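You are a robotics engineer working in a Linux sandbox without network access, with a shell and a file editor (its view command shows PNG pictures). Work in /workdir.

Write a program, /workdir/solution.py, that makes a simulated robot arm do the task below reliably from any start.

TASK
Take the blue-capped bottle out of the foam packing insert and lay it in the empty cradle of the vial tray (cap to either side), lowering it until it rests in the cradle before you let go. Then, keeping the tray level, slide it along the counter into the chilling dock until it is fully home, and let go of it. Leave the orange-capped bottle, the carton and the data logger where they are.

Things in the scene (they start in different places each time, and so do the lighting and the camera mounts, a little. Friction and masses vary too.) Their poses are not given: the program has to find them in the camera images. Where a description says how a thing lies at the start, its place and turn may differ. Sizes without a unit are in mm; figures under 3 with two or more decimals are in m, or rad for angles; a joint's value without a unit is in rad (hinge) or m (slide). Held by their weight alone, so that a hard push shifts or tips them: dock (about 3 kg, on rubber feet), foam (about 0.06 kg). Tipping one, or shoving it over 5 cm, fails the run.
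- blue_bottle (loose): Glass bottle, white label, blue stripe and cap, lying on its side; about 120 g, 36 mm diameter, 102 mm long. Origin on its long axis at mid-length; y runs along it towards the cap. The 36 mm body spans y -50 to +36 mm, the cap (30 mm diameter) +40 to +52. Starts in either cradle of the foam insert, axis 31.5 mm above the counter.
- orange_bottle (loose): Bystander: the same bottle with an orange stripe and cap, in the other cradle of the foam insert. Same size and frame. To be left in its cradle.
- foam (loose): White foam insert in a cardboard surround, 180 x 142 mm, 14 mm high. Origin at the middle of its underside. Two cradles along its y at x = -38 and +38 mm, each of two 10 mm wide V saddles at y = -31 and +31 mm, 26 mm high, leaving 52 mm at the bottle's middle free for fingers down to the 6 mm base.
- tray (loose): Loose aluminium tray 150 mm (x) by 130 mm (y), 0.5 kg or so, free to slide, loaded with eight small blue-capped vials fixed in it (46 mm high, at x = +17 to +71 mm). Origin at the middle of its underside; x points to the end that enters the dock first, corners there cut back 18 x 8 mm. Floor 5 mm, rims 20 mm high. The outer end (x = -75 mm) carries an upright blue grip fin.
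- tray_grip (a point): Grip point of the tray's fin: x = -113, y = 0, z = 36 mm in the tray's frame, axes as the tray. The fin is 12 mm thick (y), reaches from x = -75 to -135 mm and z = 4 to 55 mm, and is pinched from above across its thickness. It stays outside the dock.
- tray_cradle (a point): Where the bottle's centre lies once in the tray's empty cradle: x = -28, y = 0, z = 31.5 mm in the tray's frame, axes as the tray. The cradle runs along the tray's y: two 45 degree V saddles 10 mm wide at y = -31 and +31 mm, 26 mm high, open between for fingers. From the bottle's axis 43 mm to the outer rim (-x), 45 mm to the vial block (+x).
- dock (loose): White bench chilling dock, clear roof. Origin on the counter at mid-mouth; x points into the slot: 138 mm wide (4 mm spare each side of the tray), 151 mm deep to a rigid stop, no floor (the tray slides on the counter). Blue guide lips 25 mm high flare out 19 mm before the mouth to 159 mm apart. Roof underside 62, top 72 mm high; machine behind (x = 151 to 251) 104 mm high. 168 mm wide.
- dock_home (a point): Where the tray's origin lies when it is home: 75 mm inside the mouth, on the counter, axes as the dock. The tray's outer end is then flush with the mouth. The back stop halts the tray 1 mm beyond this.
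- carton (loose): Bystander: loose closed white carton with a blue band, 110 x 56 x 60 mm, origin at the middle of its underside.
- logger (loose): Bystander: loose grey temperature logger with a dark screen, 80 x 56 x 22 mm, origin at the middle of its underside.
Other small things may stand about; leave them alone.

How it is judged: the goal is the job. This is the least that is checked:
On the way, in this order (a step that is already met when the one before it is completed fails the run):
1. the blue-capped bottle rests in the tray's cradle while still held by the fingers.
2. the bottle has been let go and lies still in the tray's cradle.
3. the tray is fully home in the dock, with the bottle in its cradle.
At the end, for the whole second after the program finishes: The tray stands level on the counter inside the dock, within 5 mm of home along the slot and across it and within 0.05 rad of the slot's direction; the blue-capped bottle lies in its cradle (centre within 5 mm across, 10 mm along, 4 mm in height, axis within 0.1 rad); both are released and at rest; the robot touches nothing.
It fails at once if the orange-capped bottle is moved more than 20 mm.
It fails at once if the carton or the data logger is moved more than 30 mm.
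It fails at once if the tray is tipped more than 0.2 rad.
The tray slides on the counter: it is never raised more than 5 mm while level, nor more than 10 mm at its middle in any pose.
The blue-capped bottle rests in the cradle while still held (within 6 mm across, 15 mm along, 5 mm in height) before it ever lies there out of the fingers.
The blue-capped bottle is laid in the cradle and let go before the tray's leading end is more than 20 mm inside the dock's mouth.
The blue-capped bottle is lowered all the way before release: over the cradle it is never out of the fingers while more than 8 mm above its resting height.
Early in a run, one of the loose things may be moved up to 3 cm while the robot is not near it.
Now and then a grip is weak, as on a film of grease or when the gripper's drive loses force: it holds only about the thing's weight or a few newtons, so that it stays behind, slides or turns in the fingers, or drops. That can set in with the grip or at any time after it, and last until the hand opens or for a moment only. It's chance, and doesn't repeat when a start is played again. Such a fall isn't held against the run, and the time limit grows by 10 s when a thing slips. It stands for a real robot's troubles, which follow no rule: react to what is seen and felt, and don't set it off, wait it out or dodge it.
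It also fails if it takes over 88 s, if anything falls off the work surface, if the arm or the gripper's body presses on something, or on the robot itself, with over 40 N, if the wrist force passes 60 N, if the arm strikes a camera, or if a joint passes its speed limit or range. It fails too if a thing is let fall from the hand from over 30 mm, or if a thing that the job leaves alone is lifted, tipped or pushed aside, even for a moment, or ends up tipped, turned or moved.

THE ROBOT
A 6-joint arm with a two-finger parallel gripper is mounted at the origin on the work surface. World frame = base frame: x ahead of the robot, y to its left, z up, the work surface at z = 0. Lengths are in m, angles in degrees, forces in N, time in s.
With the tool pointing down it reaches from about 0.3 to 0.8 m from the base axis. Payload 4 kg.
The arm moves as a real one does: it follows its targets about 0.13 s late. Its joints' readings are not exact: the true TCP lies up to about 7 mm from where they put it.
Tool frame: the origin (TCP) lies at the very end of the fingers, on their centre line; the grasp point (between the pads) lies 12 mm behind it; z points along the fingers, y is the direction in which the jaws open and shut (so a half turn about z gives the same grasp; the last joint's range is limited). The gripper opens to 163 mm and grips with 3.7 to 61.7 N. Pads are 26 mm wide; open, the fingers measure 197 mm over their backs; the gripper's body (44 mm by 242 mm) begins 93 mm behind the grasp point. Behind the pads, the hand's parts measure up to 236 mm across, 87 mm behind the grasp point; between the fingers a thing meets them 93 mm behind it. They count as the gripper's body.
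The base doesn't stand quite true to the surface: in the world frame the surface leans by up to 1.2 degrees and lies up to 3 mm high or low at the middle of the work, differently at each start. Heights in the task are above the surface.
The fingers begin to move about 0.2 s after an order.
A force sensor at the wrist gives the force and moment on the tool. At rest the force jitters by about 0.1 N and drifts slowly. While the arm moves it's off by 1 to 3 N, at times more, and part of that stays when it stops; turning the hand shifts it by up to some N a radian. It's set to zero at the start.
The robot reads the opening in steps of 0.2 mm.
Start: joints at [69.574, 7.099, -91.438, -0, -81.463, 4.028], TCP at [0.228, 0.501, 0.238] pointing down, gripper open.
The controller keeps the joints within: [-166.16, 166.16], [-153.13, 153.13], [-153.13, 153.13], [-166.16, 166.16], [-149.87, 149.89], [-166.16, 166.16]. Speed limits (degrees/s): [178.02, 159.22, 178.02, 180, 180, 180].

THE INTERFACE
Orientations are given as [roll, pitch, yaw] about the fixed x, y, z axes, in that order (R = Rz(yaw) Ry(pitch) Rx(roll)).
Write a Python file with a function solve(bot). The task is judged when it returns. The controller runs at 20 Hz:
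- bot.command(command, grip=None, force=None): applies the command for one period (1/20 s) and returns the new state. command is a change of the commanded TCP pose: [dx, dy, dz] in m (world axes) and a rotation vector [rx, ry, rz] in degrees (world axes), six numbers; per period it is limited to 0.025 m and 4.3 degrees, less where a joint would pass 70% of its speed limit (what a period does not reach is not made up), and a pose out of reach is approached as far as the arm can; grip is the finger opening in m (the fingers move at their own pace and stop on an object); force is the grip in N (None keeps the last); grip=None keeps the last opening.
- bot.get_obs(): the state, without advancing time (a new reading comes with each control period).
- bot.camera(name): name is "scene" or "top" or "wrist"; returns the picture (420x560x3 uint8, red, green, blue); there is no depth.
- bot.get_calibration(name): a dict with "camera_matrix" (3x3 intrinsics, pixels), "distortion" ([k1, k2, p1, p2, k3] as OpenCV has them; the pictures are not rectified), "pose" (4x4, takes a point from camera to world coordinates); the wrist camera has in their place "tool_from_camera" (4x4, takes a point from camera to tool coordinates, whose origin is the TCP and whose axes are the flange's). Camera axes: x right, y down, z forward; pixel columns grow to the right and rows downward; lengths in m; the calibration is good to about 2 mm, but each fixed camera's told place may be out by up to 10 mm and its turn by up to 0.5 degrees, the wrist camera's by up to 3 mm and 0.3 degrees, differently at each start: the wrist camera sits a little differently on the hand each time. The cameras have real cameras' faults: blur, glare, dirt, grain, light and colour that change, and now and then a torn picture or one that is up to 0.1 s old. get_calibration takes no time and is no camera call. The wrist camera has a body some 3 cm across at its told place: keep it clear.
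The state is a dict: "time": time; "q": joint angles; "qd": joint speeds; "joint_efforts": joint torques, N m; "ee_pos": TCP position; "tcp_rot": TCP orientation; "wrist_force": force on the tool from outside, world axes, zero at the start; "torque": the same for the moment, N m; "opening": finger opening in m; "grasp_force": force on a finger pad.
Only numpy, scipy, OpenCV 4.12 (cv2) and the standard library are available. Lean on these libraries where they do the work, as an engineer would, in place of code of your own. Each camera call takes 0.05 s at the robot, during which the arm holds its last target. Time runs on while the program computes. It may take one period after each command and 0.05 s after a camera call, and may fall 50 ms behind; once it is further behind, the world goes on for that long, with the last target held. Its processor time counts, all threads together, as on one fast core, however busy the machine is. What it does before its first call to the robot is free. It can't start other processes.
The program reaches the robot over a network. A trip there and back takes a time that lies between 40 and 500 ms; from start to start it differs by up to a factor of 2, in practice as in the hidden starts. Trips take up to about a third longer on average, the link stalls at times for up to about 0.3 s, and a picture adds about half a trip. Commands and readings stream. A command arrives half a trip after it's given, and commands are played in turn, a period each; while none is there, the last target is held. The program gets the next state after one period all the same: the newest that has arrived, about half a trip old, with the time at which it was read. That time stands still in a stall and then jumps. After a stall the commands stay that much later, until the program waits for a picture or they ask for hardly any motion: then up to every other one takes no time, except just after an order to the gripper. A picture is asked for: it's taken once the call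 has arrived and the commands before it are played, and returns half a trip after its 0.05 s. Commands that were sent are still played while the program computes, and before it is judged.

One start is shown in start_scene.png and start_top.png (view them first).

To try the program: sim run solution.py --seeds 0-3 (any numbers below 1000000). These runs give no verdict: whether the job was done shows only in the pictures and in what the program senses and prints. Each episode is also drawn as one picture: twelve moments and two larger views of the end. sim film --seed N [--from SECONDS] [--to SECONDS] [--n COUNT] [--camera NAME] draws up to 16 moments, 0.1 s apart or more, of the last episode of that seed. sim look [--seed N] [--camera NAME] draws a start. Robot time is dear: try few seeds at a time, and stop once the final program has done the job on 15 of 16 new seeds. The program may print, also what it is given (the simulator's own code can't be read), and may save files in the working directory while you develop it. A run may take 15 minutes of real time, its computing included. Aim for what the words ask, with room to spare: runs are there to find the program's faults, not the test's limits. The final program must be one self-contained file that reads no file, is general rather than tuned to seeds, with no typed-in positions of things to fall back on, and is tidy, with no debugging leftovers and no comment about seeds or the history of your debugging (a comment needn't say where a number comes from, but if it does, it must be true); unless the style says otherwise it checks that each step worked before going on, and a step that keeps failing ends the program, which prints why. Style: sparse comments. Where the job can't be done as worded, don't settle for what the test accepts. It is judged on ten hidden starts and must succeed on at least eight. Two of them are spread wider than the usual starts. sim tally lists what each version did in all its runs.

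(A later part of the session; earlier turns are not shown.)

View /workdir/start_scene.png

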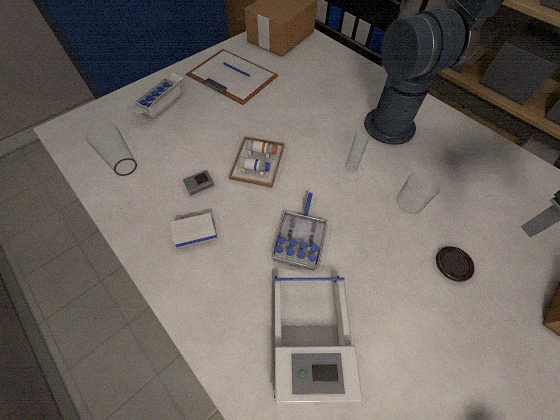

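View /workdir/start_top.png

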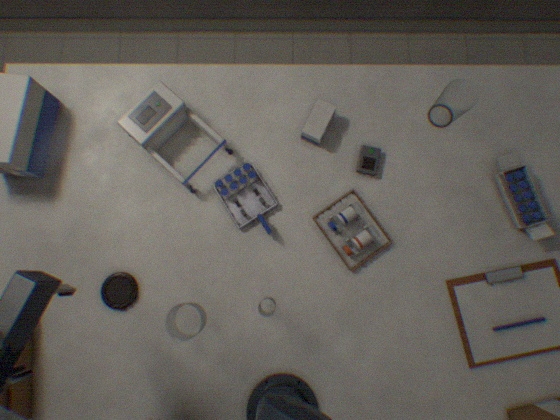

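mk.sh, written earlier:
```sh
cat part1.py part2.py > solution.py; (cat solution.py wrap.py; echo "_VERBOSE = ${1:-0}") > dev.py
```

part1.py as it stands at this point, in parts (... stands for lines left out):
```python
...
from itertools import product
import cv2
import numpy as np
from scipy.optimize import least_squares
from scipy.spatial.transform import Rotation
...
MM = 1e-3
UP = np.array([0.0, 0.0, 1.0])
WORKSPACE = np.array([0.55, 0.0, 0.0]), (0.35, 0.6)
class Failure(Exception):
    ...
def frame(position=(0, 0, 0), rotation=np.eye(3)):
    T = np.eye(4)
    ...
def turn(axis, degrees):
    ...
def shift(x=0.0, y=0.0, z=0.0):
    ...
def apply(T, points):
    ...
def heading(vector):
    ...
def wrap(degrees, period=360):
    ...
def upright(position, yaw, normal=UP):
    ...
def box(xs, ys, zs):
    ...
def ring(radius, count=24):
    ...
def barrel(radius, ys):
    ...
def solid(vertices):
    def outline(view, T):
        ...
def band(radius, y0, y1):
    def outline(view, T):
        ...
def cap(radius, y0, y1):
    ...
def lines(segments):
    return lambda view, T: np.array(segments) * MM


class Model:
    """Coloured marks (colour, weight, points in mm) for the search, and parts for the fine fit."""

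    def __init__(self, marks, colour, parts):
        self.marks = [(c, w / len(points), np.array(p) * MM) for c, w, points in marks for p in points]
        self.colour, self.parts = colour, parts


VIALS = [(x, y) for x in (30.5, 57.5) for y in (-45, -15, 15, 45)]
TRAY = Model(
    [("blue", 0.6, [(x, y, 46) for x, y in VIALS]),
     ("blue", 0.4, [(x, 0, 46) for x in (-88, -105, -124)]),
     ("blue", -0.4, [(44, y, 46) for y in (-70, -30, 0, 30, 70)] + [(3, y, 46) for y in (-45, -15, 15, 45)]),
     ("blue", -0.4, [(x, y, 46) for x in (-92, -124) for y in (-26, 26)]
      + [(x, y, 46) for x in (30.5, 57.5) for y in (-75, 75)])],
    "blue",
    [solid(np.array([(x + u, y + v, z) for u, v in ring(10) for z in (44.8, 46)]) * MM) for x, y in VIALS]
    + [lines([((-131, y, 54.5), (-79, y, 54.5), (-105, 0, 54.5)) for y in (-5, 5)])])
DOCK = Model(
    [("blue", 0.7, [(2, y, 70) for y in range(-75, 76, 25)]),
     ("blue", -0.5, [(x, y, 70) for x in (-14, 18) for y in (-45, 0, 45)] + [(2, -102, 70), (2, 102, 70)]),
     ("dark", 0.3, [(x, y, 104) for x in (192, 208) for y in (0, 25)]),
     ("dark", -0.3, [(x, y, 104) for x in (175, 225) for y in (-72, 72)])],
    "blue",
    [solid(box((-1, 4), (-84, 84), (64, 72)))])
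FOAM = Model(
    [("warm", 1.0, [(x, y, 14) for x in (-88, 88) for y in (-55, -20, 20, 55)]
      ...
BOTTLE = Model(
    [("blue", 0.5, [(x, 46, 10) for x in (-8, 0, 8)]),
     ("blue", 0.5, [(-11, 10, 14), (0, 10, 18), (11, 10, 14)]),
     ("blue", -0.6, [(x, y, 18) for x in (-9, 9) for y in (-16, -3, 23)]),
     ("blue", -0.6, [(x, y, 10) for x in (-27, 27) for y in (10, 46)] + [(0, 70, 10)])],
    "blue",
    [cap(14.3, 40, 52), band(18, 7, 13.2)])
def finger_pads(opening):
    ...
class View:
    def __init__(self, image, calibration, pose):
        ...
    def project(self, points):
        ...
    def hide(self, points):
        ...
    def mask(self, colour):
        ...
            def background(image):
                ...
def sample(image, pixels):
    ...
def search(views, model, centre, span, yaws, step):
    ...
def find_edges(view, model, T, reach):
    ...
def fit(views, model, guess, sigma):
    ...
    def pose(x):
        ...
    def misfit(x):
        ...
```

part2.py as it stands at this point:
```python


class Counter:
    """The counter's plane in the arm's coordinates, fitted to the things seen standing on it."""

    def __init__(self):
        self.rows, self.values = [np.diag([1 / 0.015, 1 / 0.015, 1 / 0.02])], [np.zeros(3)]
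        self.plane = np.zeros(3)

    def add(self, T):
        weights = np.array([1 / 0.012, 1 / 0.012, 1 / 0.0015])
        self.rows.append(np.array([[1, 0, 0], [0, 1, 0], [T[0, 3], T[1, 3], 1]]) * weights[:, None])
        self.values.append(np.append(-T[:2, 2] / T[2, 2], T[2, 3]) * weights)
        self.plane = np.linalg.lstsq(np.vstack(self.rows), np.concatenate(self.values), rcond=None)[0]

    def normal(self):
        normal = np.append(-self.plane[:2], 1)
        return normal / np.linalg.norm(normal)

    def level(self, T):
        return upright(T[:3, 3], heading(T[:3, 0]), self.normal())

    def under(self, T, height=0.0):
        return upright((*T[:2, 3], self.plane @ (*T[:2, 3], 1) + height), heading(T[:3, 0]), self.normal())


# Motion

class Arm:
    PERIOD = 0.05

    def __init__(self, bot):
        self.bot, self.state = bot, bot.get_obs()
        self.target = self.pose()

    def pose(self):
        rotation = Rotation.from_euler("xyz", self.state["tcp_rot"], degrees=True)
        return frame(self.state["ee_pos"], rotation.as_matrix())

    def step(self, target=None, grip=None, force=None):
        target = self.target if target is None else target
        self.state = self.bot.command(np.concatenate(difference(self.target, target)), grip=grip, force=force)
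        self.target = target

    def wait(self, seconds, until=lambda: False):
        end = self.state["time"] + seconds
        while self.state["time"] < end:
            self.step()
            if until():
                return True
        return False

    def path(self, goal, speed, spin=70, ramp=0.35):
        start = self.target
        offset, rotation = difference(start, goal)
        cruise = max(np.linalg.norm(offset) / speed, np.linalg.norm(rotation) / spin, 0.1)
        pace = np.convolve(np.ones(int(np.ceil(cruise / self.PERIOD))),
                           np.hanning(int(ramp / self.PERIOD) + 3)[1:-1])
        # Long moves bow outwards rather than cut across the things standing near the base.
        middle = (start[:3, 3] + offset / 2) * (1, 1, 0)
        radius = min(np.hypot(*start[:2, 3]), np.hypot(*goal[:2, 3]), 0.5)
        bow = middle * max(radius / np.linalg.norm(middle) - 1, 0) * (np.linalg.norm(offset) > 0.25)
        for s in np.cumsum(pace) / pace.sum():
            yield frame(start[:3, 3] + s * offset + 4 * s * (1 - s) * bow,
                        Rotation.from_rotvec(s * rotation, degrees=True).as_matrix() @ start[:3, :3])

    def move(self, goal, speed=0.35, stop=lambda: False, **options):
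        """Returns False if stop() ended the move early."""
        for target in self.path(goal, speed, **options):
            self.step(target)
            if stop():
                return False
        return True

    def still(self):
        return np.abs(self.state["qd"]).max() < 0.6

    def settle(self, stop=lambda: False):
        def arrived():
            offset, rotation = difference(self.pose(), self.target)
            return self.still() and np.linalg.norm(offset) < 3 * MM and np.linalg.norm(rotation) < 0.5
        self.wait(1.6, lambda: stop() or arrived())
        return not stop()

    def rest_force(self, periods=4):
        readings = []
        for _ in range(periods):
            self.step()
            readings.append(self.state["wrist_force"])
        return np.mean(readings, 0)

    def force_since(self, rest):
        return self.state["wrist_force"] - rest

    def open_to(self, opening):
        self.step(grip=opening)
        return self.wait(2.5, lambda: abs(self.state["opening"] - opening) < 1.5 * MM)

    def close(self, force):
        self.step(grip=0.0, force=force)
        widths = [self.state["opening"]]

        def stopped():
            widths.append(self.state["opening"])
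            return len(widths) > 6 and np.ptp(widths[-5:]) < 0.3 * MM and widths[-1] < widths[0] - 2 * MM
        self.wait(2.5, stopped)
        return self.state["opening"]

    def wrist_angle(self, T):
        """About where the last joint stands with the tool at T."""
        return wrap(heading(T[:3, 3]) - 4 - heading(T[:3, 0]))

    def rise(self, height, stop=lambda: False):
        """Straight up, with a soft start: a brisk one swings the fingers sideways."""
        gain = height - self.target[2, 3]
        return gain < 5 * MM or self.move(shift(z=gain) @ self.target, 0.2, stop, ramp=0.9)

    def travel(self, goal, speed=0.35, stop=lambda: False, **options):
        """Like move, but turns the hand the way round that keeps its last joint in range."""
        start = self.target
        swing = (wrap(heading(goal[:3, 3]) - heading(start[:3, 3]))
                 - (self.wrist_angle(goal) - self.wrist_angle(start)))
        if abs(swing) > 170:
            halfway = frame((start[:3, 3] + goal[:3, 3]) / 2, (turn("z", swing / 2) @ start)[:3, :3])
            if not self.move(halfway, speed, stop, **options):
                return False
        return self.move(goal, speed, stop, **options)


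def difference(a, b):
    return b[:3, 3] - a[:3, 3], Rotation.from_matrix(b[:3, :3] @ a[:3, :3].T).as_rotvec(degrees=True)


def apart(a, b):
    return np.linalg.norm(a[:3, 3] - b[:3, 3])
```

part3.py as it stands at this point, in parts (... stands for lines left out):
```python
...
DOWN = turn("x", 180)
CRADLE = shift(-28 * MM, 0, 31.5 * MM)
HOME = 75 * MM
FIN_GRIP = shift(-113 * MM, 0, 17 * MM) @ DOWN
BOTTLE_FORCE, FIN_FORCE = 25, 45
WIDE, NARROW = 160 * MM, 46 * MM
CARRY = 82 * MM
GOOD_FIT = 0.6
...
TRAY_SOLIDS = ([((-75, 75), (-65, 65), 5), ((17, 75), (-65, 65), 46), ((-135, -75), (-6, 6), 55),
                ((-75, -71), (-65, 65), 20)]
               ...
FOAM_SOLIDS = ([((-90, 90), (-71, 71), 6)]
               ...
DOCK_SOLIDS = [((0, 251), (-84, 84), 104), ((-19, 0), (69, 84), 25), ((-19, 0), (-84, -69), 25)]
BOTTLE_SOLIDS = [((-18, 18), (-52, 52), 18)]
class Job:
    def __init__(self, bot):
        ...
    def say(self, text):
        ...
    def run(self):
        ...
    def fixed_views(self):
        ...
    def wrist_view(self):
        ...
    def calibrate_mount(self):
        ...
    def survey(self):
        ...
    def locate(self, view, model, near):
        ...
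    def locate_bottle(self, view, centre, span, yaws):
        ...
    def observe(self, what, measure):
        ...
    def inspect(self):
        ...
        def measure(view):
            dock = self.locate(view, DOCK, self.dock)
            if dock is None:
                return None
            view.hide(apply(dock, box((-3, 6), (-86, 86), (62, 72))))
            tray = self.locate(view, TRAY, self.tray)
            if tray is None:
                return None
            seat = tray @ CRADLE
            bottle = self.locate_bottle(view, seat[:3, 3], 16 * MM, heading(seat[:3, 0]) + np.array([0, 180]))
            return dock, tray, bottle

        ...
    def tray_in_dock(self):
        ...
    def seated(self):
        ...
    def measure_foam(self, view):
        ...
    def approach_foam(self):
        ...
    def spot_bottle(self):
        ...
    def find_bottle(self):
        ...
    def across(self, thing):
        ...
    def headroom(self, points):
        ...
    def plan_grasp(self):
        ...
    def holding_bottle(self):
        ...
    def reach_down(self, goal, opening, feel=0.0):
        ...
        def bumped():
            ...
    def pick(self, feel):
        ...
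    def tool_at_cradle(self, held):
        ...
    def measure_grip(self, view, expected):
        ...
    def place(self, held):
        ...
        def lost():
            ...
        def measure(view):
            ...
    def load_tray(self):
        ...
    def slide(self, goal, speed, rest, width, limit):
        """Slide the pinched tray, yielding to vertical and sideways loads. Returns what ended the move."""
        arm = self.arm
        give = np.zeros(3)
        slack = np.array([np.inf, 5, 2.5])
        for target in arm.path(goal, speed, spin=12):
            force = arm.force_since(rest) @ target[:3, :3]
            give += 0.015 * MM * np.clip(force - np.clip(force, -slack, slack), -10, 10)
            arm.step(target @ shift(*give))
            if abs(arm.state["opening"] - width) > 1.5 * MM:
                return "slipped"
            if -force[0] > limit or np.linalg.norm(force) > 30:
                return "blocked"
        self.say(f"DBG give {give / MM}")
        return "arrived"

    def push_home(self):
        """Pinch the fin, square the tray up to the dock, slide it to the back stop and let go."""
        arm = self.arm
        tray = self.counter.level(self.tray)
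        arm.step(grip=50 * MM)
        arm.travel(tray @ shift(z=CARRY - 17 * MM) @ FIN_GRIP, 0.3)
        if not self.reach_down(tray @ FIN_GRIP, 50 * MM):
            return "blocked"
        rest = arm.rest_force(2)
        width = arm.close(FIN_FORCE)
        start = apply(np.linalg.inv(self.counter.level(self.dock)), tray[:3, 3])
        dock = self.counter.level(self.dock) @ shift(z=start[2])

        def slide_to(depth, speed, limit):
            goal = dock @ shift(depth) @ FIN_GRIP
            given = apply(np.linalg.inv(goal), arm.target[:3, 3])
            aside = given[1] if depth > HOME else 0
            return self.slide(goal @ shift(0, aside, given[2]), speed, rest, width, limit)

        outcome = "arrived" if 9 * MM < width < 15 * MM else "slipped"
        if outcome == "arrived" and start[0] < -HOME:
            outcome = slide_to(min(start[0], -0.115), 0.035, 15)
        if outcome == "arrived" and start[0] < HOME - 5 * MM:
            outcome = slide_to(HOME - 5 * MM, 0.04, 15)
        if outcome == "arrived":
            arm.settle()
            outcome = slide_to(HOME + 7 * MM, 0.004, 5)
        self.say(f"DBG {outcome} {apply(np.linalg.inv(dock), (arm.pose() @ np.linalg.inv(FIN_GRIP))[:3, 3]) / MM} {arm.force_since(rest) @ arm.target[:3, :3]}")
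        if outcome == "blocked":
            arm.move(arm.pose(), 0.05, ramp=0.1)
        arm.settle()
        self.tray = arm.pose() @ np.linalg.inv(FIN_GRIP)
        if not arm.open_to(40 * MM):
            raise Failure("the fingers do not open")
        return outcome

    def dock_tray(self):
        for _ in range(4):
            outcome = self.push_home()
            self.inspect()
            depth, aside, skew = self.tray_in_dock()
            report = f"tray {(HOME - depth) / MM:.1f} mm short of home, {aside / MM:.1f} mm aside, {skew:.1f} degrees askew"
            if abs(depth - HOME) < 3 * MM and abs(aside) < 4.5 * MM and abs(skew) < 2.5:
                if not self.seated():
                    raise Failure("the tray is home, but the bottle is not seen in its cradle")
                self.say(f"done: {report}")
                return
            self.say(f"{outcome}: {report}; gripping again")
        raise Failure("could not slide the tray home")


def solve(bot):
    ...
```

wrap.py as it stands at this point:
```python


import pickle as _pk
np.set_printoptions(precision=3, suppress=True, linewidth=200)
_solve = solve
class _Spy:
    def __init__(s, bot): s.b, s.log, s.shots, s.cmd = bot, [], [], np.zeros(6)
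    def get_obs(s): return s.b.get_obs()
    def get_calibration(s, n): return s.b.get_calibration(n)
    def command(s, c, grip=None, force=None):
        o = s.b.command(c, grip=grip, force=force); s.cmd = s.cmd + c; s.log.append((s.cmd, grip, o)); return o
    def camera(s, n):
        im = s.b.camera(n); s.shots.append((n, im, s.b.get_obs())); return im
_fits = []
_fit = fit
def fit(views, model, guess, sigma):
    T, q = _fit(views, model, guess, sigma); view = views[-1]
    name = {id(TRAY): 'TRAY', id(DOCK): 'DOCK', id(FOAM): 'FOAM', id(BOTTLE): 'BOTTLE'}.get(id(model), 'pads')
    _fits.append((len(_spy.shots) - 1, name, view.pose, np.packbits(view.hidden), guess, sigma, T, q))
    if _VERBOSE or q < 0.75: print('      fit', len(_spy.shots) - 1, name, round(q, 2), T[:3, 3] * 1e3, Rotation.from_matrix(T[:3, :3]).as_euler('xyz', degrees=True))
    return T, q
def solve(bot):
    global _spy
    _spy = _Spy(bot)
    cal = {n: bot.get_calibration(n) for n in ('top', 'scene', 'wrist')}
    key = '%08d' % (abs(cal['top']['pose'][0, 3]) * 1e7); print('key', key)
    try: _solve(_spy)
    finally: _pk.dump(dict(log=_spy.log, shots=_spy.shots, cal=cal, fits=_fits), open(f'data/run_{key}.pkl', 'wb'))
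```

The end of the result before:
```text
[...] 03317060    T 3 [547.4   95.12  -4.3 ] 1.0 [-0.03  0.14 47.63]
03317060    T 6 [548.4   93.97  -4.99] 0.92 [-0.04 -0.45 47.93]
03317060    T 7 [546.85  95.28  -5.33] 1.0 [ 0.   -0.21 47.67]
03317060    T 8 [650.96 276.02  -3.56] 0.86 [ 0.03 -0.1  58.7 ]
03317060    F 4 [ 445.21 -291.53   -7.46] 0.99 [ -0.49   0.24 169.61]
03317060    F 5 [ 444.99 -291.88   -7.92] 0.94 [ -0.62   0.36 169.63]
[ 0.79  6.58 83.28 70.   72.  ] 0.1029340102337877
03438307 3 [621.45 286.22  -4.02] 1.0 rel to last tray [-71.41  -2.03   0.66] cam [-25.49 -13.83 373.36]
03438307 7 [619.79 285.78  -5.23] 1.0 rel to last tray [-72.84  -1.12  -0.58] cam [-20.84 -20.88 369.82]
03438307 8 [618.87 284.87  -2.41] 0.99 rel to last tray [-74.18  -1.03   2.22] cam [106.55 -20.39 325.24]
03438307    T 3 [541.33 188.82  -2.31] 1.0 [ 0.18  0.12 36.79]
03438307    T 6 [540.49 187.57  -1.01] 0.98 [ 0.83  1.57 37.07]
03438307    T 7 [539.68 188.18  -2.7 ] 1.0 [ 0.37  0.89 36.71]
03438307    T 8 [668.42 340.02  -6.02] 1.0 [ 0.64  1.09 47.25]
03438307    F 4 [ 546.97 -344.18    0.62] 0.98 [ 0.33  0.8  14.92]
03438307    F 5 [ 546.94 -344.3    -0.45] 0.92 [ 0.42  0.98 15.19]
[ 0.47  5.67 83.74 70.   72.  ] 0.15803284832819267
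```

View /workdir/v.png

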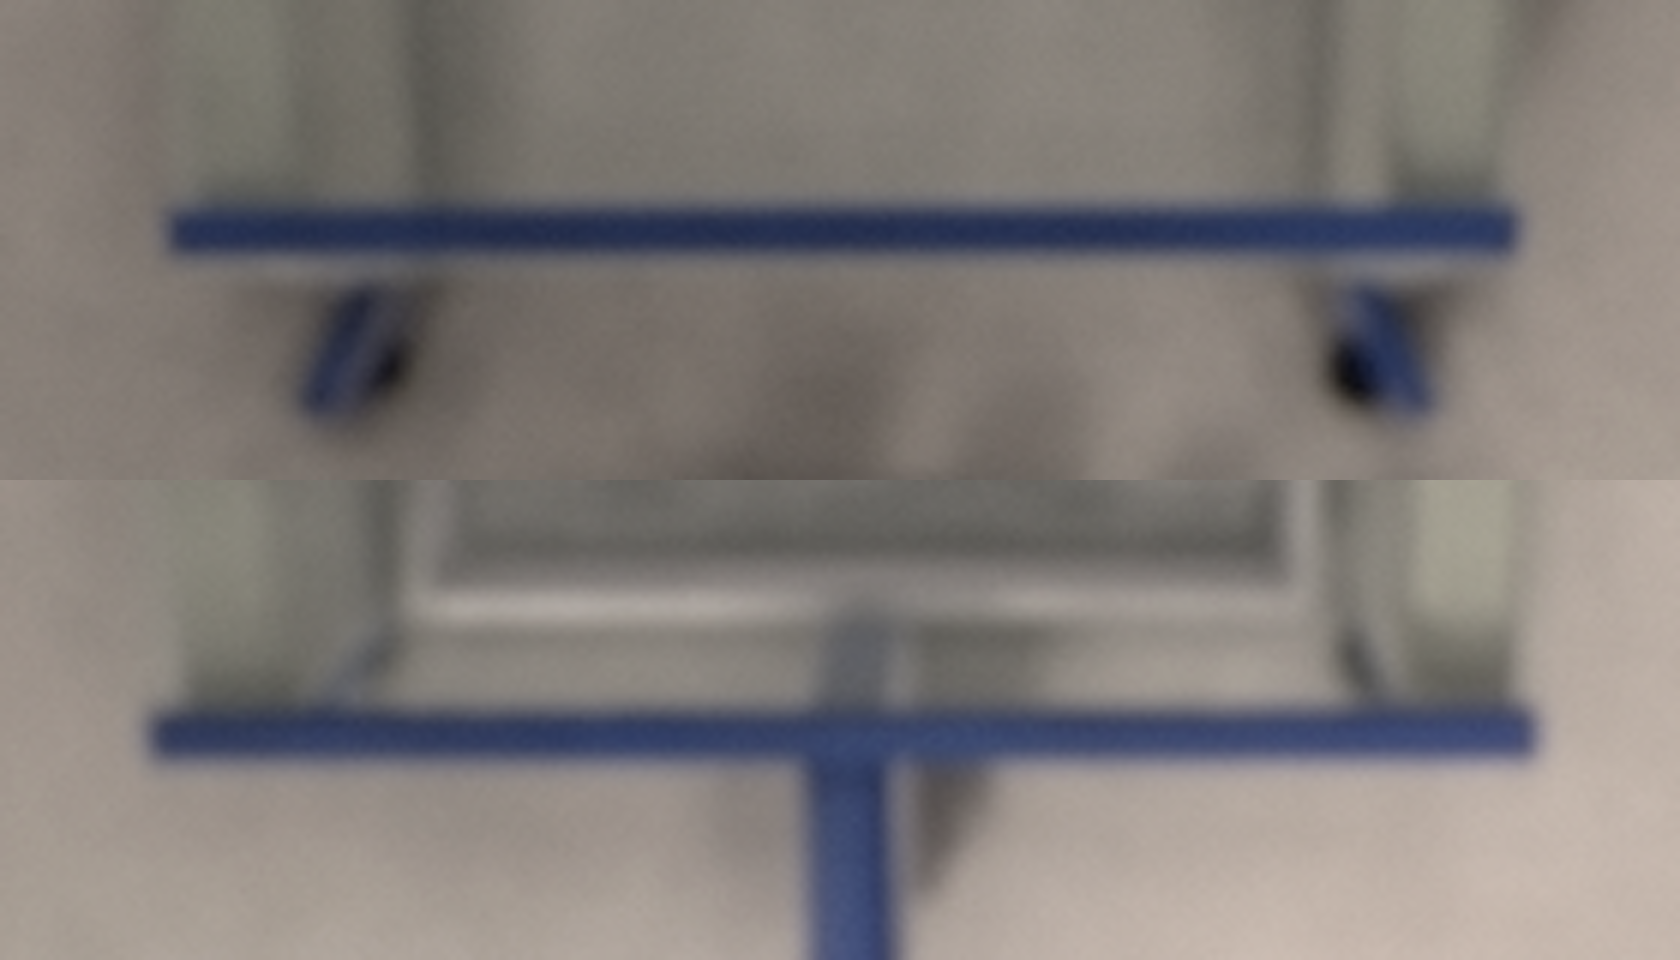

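```bash
cd /workdir; python3 - <<'E'
def sub(f,*pairs):
    s=open(f).read()
    for a,b in pairs:
        assert a in s,a
        s=s.replace(a,b)
    open(f,'w').write(s)
sub('part1.py',('box((-1, 4), (-84, 84), (64, 72))','box((0.7, 6.5), (-84, 84), (71, 72))'),('(2, y, 70) for y','(3, y, 70) for y'),('for x in (-14, 18) for y in (-45, 0, 45)] + [(2, -102, 70), (2, 102, 70)]','for x in (-13, 19) for y in (-45, 0, 45)] + [(3, -102, 70), (3, 102, 70)]'))
sub('part2.py',('spin=70, ramp=0.35):','spin=70, ramp=0.35, ease=1.0):'),('for s in np.cumsum(pace) / pace.sum():','for s in (np.cumsum(pace) / pace.sum()) ** ease:'),
 ('0.2, stop, ramp=0.9)','0.07, stop, ramp=0.5, ease=2)'))
sub('part3.py',('''        slack = np.array([np.inf, 5, 2.5])
''','''        # Tool axes, z down: the tray is kept bearing lightly on the counter.
        low, high = (-np.inf, -5, -10), (np.inf, 5, 0)
'''),('give += 0.015 * MM * np.clip(force - np.clip(force, -slack, slack), -10, 10)','give += 0.012 * MM * np.clip(force - np.clip(force, low, high), -8, 4)'),
('box((-3, 6), (-86, 86), (62, 72))','box((-1, 8), (-86, 86), (70, 72))'),('HOME + 7 * MM, 0.004, 5','HOME + 7 * MM, 0.003, 6'),('HOME - 5 * MM','HOME - 4 * MM'),('abs(depth - HOME) < 3 * MM','-2.5 * MM < depth - HOME < 4 * MM'))
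E
cat > sub.py <<'E'
def sub(f,*pairs):
    s=open(f).read()
    for a,b in pairs:
        assert a in s,a
        s=s.replace(a,b)
    open(f,'w').write(s)
E
cat > summ.py <<'E'
import sys,pickle,numpy as np
for key in sys.argv[1:]:
    d=pickle.load(open(f'data/run_{key}.pkl','rb'));L=[o for _,_,o in d['log']]
    w=[(round(o['time'],2),round(o['opening']*1e3,1),round(o['grasp_force'],1)) for o in L if 0.2<o['grasp_force']<22 or 27<o['grasp_force']<40]
    fz=[o['wrist_force'][2] for o in L if o['grasp_force']>40 and o['opening']>0.008]
    print(key,'weak',w[:3],len(w),'push Fz pct',np.round(np.percentile(fz,[0,10,50,90,100]),1) if fz else None)
E
sh mk.sh 0; sim run dev.py --seeds 5-10 > out.txt; grep -v drawn out.txt; python3 summ.py $(awk '/key/{print $2}' out.txt)
```

```text
seed 5: ran (44.68 s, 1.8 s of it while the program computed)
  peaks (forces smoothed over 0.04 s; joint_speed as a share of its limit): {'wrist_N': 22.26, 'joint_speed': 0.37}
  printed:
    key 03403903
      3.5 s  DBG tray in dock [-133.569   -6.311  -14.689] plane [-0.     0.004 -0.003]
      8.9 s  DBG plan 15 0 58 0
     16.8 s  DBG grip 0.91 [-0.155  0.399 -0.418] [-0.508 -0.384  0.126]
     20.1 s  DBG touch [-1.276 -0.427  4.1  ] at 1.9
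     20.8 s  DBG rest [-1.72  -0.546  9.027]
     25.1 s  DBG tray in dock [-133.71    -6.575  -14.688] plane [-0.003  0.013 -0.003]
     25.1 s  DBG seat [1.133 0.818 1.336] [-0.007  1.     0.007]
     31.1 s  DBG give [ 0.     0.    -1.386]
     36.6 s  DBG give [ 0.     0.    -0.194]
     39.6 s  DBG blocked [75.665  1.223 -0.347] [ -6.783   0.267 -11.343]
     43.1 s  DBG tray in dock [75.976  0.583 -0.049] plane [-0.004  0.013 -0.003]
     43.1 s  DBG seat [ 0.577  0.797 -0.266] [-0.002  1.     0.003]
     43.1 s  done: tray -1.0 mm short of home, 0.6 mm aside, -0.0 degrees askew
seed 6: ran (42.16 s, 1.46 s of it while the program computed)
  peaks (forces smoothed over 0.04 s; joint_speed as a share of its limit): {'wrist_N': 22.11, 'joint_speed': 0.37}
  printed:
    key 03822791
      3.1 s  DBG tray in dock [-115.749    8.128   -5.364] plane [-0.002  0.     0.001]
      7.4 s  DBG plan 15 0 58 0
     15.8 s  DBG grip 0.82 [ 0.169  0.091 -0.328] [-0.732 -0.827 -0.038]
     19.5 s  DBG touch [0.39  1.17  2.785] at 0.9
     20.4 s  DBG rest [-0.292  1.105  8.354]
     24.7 s  DBG tray in dock [-115.535    7.983   -5.391] plane [-0.011  0.001  0.007]
     24.7 s  DBG seat [ 0.047 -0.338 -0.418] [-0.017  0.999 -0.028]
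     29.8 s  DBG give [ 0.    -0.001 -0.942]
     34.8 s  DBG give [0.    0.    0.424]
     37.2 s  DBG blocked [75.585  0.075 -1.257] [-6.982 -0.537 -3.046]
     40.6 s  DBG tray in dock [76.131  0.382 -0.171] plane [-0.012  0.     0.007]
     40.6 s  DBG seat [ 0.312 -0.496  0.152] [ 0.002  1.    -0.014]
     40.6 s  done: tray -1.1 mm short of home, 0.4 mm aside, -0.2 degrees askew
seed 7: ran (44.46 s, 1.5 s of it while the program computed)
  peaks (forces smoothed over 0.04 s; joint_speed as a share of its limit): {'wrist_N': 27.47, 'joint_speed': 0.38}
  printed:
    key 03127228
      3.2 s  DBG tray in dock [-128.736   22.2     10.436] plane [ 0.001  0.004 -0.001]
      8.2 s  DBG plan 15 0 58 0
     17.0 s  DBG grip 0.92 [ 0.386  0.03  -0.418] [-0.509 -0.917 -0.021]
     20.3 s  DBG touch [-0.606  0.222  2.725] at 1.8
     21.0 s  DBG rest [-2.065 -0.544  7.666]
     25.1 s  DBG tray in dock [-129.125   22.249   10.334] plane [-0.002  0.012 -0.002]
     25.1 s  DBG seat [-0.465  1.211 -1.317] [-0.003  1.    -0.013]
     30.8 s  DBG give [ 0.     0.    -0.003]
     36.2 s  DBG give [ 0.     0.    -2.306]
     39.4 s  DBG blocked [75.78  -0.009  0.278] [ -7.185   0.351 -13.186]
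     42.9 s  DBG tray in dock [76.346  0.318  0.06 ] plane [-0.002  0.013 -0.002]
     42.9 s  DBG seat [-0.144  0.777 -3.383] [-0.004  1.    -0.007]
     42.9 s  done: tray -1.3 mm short of home, 0.3 mm aside, 0.1 degrees askew
seed 8: ran (43.79 s, 1.38 s of it while the program computed)
  peaks (forces smoothed over 0.04 s; joint_speed as a share of its limit): {'wrist_N': 4.81, 'joint_speed': 0.37}
  printed:
    key 03701409
      3.1 s  DBG tray in dock [-118.061   -6.465   -4.027] plane [-0.003 -0.001 -0.003]
      8.4 s  DBG plan 15 0 58 0
     17.1 s  DBG grip 0.91 [-0.18  -0.864 -0.696] [-0.22  -0.367 -0.127]
     20.0 s  DBG touch [0.022 1.143 2.535] at 2.7
     20.7 s  DBG rest [-0.857  1.194  5.886]
     24.8 s  DBG tray in dock [-118.125   -6.489   -4.094] plane [-0.008 -0.001  0.001]
     24.8 s  DBG seat [0.343 0.172 1.159] [-0.019  0.999 -0.039]
     29.8 s  DBG give [0. 0. 0.]
     34.9 s  DBG give [0.    0.    1.067]
     39.1 s  DBG give [0.    0.    0.196]
     39.1 s  DBG arrived [81.912  0.26  -1.324] [-1.798  0.008 -0.272]
     42.2 s  DBG tray in dock [76.148 -0.506 -0.006] plane [-0.009 -0.002  0.001]
     42.2 s  DBG seat [ 0.836  0.833 -0.94 ] [ 0.002  1.    -0.012]
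     42.2 s  done: tray -1.1 mm short of home, -0.5 mm aside, -0.0 degrees askew
seed 9: ran (43.8 s, 1.22 s of it while the program computed)
  peaks (forces smoothed over 0.04 s; joint_speed as a share of its limit): {'wrist_N': 19.17, 'joint_speed': 0.37}
  printed:
    key 03589919
      3.0 s  DBG tray in dock [-121.064   24.619   13.474] plane [-0.002 -0.002 -0.003]
      8.7 s  DBG plan 15 0 58 0
     17.5 s  DBG grip 0.93 [ 0.116  0.378 -1.11 ] [-0.429 -1.798  0.   ]
     20.2 s  DBG touch [-0.948 -1.056  3.147] at 2.9
     21.0 s  DBG rest [-2.124 -1.086  8.294]
     25.1 s  DBG tray in dock [-120.356   24.743   13.733] plane [-0.006 -0.009  0.001]
     25.1 s  DBG seat [ 0.251  1.386 -0.863] [-0.009  1.    -0.015]
     31.0 s  DBG give [ 0.     0.    -1.193]
     36.1 s  DBG give [0.    0.    0.694]
     38.7 s  DBG blocked [75.759 -0.075 -1.282] [-7.527  0.376 -4.591]
     42.2 s  DBG tray in dock [76.007 -0.446 -0.135] plane [-0.008 -0.01   0.002]
     42.2 s  DBG seat [ 0.174  1.359 -1.321] [-0.006  1.    -0.008]
     42.2 s  done: tray -1.0 mm short of home, -0.4 mm aside, -0.1 degrees askew
seed 10: ran (42.89 s, 1.06 s of it while the program computed)
  peaks (forces smoothed over 0.04 s; joint_speed as a share of its limit): {'wrist_N': 18.98, 'joint_speed': 0.35}
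  printed:
    key 03834598
      3.1 s  DBG tray in dock [-125.103  -21.571   11.084] plane [-0.003  0.001 -0.   ]
      8.8 s  DBG plan 15 0 58 0
     16.5 s  DBG grip 0.93 [ 0.273  0.461 -0.092] [-0.56  -0.96   0.055]
     20.0 s  DBG touch [-1.247 -0.667  3.632] at 0.6
     20.7 s  DBG rest [-2.412 -1.298  9.68 ]
     24.6 s  DBG tray in dock [-125.081  -21.658   11.055] plane [-0.01   0.005  0.003]
     24.6 s  DBG seat [ 0.356 -0.617  0.293] [-0.01   1.    -0.006]
     30.4 s  DBG give [ 0.     0.    -1.027]
     35.7 s  DBG give [ 0.     0.    -0.127]
     37.9 s  DBG blocked [75.327  0.293 -0.504] [-6.923  0.517 -0.733]
     41.4 s  DBG tray in dock [76.24   0.279 -0.248] plane [-0.011  0.004  0.003]
     41.4 s  DBG seat [ 0.129 -0.727 -0.012] [-0.005  1.    -0.017]
     41.4 s  done: tray -1.2 mm short of home, 0.3 mm aside, -0.2 degrees askew
6 run
03403903 weak [] 0 push Fz pct [ 2.   8.4  9.5 13.8 22.4]
03822791 weak [] 0 push Fz pct [-7.2 -6.   4.3 13.4 22.6]
03127228 weak [] 0 push Fz pct [ 2.6  7.4 10.2 16.1 28.7]
03701409 weak [(14.57, 35.7, 12.0), (29.17, 11.8, 36.9)] 2 push Fz pct [0.1 0.6 2.2 2.6 2.6]
03589919 weak [(21.36, 35.8, 6.2), (29.32, 12.5, 1.5)] 2 push Fz pct [-6.  -5.4  5.7 12.5 19.5]
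03834598 weak [] 0 push Fz pct [-7.3 -6.2  6.1 13.3 19.1]
```

```bash
cd /workdir; python3 show.py 03834598 28.5 36 4; echo;  python3 show.py 03701409 14.3 15 1; echo; python3 show.py 03127228 31 37 6; python3 show.py 03701409 s
```

View /workdir/v.png

```text
28.52 [503.72 -20.    15.  ] [503.95 -20.49  15.23] F [-0.13  0.06  0.12] M [-0.02  0.01 -0.01] 34.9 0.0 
28.73 [503.72 -20.    15.  ] [504.01 -20.48  15.24] F [0.26 0.12 2.15] M [ 0.51 -0.   -0.04] 11.8 45.0 
28.93 [503.67 -19.96  15.  ] [504.01 -20.48  15.24] F [-0.09  0.98  4.78] M [ 0.66 -0.05 -0.03] 11.8 45.0 
29.12 [500.96 -17.8   15.04] [504.01 -20.48  15.22] F [ 0.43 -0.57  7.75] M [ 0.32  0.03 -0.03] 11.8 45.0 
29.32 [495.58 -13.52  15.33] [502.75 -19.02  15.05] F [-2.63 -3.33 17.11] M [-0.33 -0.28  0.09] 11.8 45.0 
29.52 [490.15  -9.2   15.69] [497.22 -14.58  15.26] F [-0.6  -3.94 14.02] M [-0.29  0.02  0.12] 11.8 45.0 
29.73 [484.73  -4.87  15.93] [491.51 -10.23  15.45] F [-1.06 -3.9  12.3 ] M [-0.26 -0.01  0.14] 11.8 45.0 
29.93 [479.3   -0.55  16.13] [485.98  -5.92  15.6 ] F [-0.64 -3.37 12.4 ] M [-0.28 -0.03  0.12] 11.8 45.0 
30.12 [473.87   3.77  16.34] [480.71  -1.79  15.75] F [-0.   -3.58 12.13] M [-0.24  0.02  0.12] 11.8 45.0 
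30.32 [470.07   6.8   16.46] [475.     2.69  15.91] F [ 0.11 -4.06 11.09] M [-0.23  0.03  0.12] 11.8 45.0 
30.52 [470.06   7.31  16.5 ] [471.1    5.65  16.04] F [ 0.3  -2.87 10.37] M [-0.2   0.02  0.12] 11.8 45.0 
30.73 [473.72  11.48  16.54] [470.53   6.39  16.04] F [-3.01 -1.84 13.08] M [-0.02 -0.53  0.04] 11.8 44.9 
30.93 [478.95  17.43  16.8 ] [472.49  10.05  15.94] F [-4.12  0.36 15.73] M [ 0.41 -0.68 -0.03] 11.8 45.0 
31.12 [484.19  23.38  17.05] [477.79  15.99  15.9 ] F [-2.62  0.42 14.4 ] M [ 0.37 -0.67 -0.02] 11.8 45.0 
31.32 [489.42  29.33  17.21] [482.76  21.88  15.91] F [-3.35 -0.24 13.13] M [ 0.36 -0.65 -0.02] 11.8 45.0 
31.52 [494.65  35.28  17.29] [487.81  27.78  15.89] F [-4.32 -0.16 11.4 ] M [ 0.38 -0.65  0.  ] 11.8 44.9 
31.73 [499.88  41.23  17.33] [492.93  33.68  15.84] F [-2.2   0.02 10.27] M [ 0.36 -0.63 -0.03] 11.8 44.9 
31.89 [505.11  47.18  17.32] [497.22  38.72  15.79] F [-2.74 -0.35  9.85] M [ 0.35 -0.6  -0.04] 11.8 44.9 
32.12 [510.34  53.13  17.3 ] [502.61  44.83  15.72] F [-3.23  0.16  9.8 ] M [ 0.34 -0.63 -0.01] 11.8 44.9 
32.33 [515.56  59.09  17.28] [507.32  50.29  15.67] F [-2.89 -0.57  8.6 ] M [ 0.33 -0.56 -0.01] 11.8 44.9 
32.52 [520.79  65.04  17.26] [512.62  56.22  15.6 ] F [-2.46  0.23  8.86] M [ 0.31 -0.55 -0.01] 11.8 44.9 
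32.68 [526.02  70.99  17.24] [516.73  60.9   15.55] F [-2.36  0.1   8.17] M [ 0.33 -0.56  0.  ] 11.8 44.9 
32.92 [531.25  76.94  17.21] [522.68  67.65  15.46] F [-2.81 -0.38  9.57] M [ 0.32 -0.6  -0.01] 11.8 44.9 
33.12 [536.48  82.89  17.19] [526.8   72.54  15.42] F [-3.11  0.72  7.19] M [ 0.34 -0.52 -0.01] 11.8 44.9 
33.33 [541.71  88.84  17.17] [532.16  78.49  15.35] F [-1.8   0.87  7.39] M [ 0.32 -0.51 -0.02] 11.8 44.9 
33.52 [546.94  94.8   17.15] [537.36  84.4   15.28] F [-2.34  0.14  6.66] M [ 0.31 -0.49 -0.02] 11.8 44.9 
33.72 [552.17 100.75  17.13] [542.35  90.15  15.22] F [-2.15 -0.24  6.61] M [ 0.31 -0.5  -0.04] 11.8 44.9 
33.92 [557.4  106.7   17.11] [547.78  96.33  15.15] F [-1.88 -0.28  5.93] M [ 0.3  -0.54 -0.02] 11.8 44.9 
34.12 [562.63 112.65  17.09] [553.   102.25  15.07] F [-2.64 -0.17  6.62] M [ 0.3  -0.48 -0.02] 11.8 44.9 
34.33 [567.86 118.6   17.07] [558.22 108.16  15.  ] F [-2.46  0.04  6.02] M [ 0.31 -0.46 -0.04] 11.8 44.9 
34.52 [573.09 124.55  17.05] [563.45 114.07  14.93] F [-2.36 -0.61  5.34] M [ 0.33 -0.45 -0.02] 11.8 44.9 
34.72 [578.31 130.5   17.02] [568.36 120.    14.88] F [-0.88  0.17 -0.07] M [ 0.25 -0.3  -0.01] 11.8 44.9 
34.92 [583.54 136.46  16.87] [574.28 126.87  15.38] F [-0.76  0.37 -3.9 ] M [ 0.13 -0.41 -0.02] 11.8 44.9 
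35.12 [588.77 142.41  16.66] [580.37 133.47  16.12] F [-1.59 -0.03 -6.74] M [ 0.03 -0.72  0.01] 11.8 44.9 
35.33 [594.   148.36  16.45] [586.03 139.55  16.38] F [-0.23  0.17 -6.51] M [ 0.01 -0.72  0.02] 11.8 44.9 
35.52 [598.47 153.46  16.24] [591.49 145.55  16.4 ] F [ 0.42  0.46 -6.58] M [ 0.01 -0.74 -0.  ] 11.8 44.9 
35.73 [599.22 154.32  16.09] [596.69 151.37  16.24] F [-0.24  0.73 -6.09] M [-0.01 -0.71  0.01] 11.8 44.9 
35.92 [599.22 154.32  16.09] [599.14 154.21  15.87] F [-0.35 -0.07 -6.51] M [-0.01 -0.71 -0.  ] 11.8 44.9 

14.32 [ 469.95 -180.94   78.57] [ 456.04 -223.34   79.62] F [-1.65  1.47 -0.28] M [ 0.01 -0.02 -0.02] 35.7 25.0 
14.37 [ 472.72 -171.3    78.53] [ 458.77 -215.38   79.59] F [-3.2   0.73 -2.  ] M [0. 0. 0.] 35.7 25.0 
14.42 [ 475.37 -161.64   78.49] [ 461.94 -205.81   79.55] F [-1.21  0.6  -2.18] M [ 0.02 -0.01 -0.02] 35.7 25.0 
14.47 [ 477.9  -151.97   78.45] [ 465.   -196.22   79.51] F [-1.74  1.21 -1.37] M [-0.   -0.01 -0.01] 35.7 25.0 
14.52 [ 480.33 -142.29   78.42] [ 467.94 -186.61   79.47] F [-0.88  1.39 -1.52] M [ 0.01 -0.01  0.  ] 35.7 25.0 
14.57 [ 482.64 -132.58   78.38] [ 470.77 -176.99   79.43] F [-2.84 -0.95 -0.89] M [ 0.   -0.01  0.01] 35.7 12.0 
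14.62 [ 484.83 -122.87   78.34] [ 473.49 -167.36   79.4 ] F [-0.53  1.59 -2.63] M [ 0.06 -0.01  0.01] 35.7 25.1 
14.67 [ 486.92 -113.13   78.3 ] [ 476.08 -157.7    79.35] F [-0.78 -0.19 -1.7 ] M [ 0.   -0.04 -0.01] 35.7 25.0 
14.72 [ 488.89 -103.38   78.26] [ 478.97 -146.42   79.3 ] F [-1.28  1.23 -2.4 ] M [-0.01 -0.    0.01] 35.7 25.0 
14.75 [490.74 -93.61  78.23] [ 480.17 -141.57   79.29] F [-1.34  0.88 -2.61] M [ 0.01 -0.01 -0.01] 35.7 25.0 
14.75 [492.49 -83.83  78.19] [ 480.17 -141.57   79.29] F [-1.34  0.88 -2.61] M [ 0.01 -0.01 -0.01] 35.7 25.0 
14.87 [494.12 -74.03  78.15] [ 485.37 -118.93   79.2 ] F [-0.09 -0.47 -2.99] M [ 0.02  0.   -0.02] 35.7 25.0 
14.92 [495.64 -64.22  78.11] [ 487.41 -109.19   79.16] F [ 0.83 -0.13 -1.16] M [ 0.01 -0.    0.  ] 35.7 25.0 
14.97 [497.04 -54.39  78.07] [489.64 -97.82  79.12] F [-1.08  0.28 -0.59] M [-0.  0. -0.] 35.7 25.0 

31.02 [397.27 161.45  14.89] [395.85 162.14  15.47] F [ 0.1   1.73 11.59] M [ 0.3   0.16 -0.17] 11.8 45.0 
31.31 [404.57 170.33  15.29] [397.28 162.85  15.32] F [-5.32  2.51 24.56] M [ 0.3  -0.62 -0.1 ] 11.8 45.0 
31.61 [412.11 179.51  15.97] [405.15 170.89  15.48] F [-5.95 -0.16 22.67] M [-0.14 -0.69  0.01] 11.8 45.0 
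31.90 [419.66 188.69  16.65] [412.05 179.61  15.71] F [-4.48  0.1  17.28] M [-0.16 -0.66  0.01] 11.8 45.0 
32.22 [427.2  197.88  17.15] [419.62 189.13  15.91] F [-3.98  0.26 12.73] M [-0.21 -0.48  0.05] 11.8 45.0 
32.51 [434.75 207.06  17.34] [426.74 197.96  16.05] F [-2.99  0.78  9.79] M [-0.21 -0.38  0.01] 11.8 45.0 
32.81 [442.29 216.25  17.46] [434.28 207.14  16.19] F [-3.33 -0.25  9.57] M [-0.24 -0.37  0.03] 11.8 45.0 
33.12 [449.84 225.44  17.58] [442.06 216.59  16.34] F [-3.65  0.23 10.57] M [-0.25 -0.39  0.  ] 11.8 45.0 
33.41 [457.38 234.62  17.7 ] [449.42 225.53  16.47] F [-2.88 -0.66  9.97] M [-0.27 -0.4   0.02] 11.8 45.0 
33.71 [464.93 243.81  17.83] [456.98 234.73  16.61] F [-3.35  0.12 10.31] M [-0.26 -0.41  0.04] 11.8 45.0 
34.02 [472.47 253.    17.97] [464.76 244.19  16.76] F [-3.25  0.43 10.19] M [-0.28 -0.4   0.  ] 11.8 45.0 
34.32 [480.02 262.18  18.13] [472.31 253.38  16.89] F [-3.23 -0.23 10.04] M [-0.25 -0.4   0.02] 11.8 45.0 
34.62 [487.56 271.37  18.25] [479.86 262.58  17.03] F [-3.1   0.44 10.53] M [-0.29 -0.39  0.03] 11.8 45.0 
34.91 [495.11 280.56  18.39] [487.22 271.53  17.17] F [-2.93 -0.19 10.44] M [-0.27 -0.42  0.03] 11.8 45.0 
35.21 [502.65 289.75  18.53] [494.77 280.73  17.31] F [-3.88 -0.38  9.56] M [-0.3  -0.42  0.05] 11.8 45.0 
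35.52 [510.19 298.93  18.65] [502.55 290.2   17.45] F [-3.52 -0.03 10.37] M [-0.32 -0.42  0.04] 11.8 45.0 
35.81 [517.74 308.12  18.78] [509.9  299.15  17.58] F [-3.12  0.42  9.63] M [-0.32 -0.41  0.03] 11.8 45.0 
36.12 [522.72 314.19  18.86] [517.67 308.6   17.72] F [-3.56 -0.33 11.13] M [-0.35 -0.43  0.04] 11.8 45.0 
36.41 [522.77 314.24  18.87] [521.76 313.49  17.79] F [-3.16 -0.01 11.63] M [-0.36 -0.46  0.05] 11.8 45.0 
36.72 [523.05 314.59  18.97] [521.76 313.5   17.79] F [-3.3  -0.31 11.18] M [-0.41 -0.41  0.03] 11.8 45.0
```

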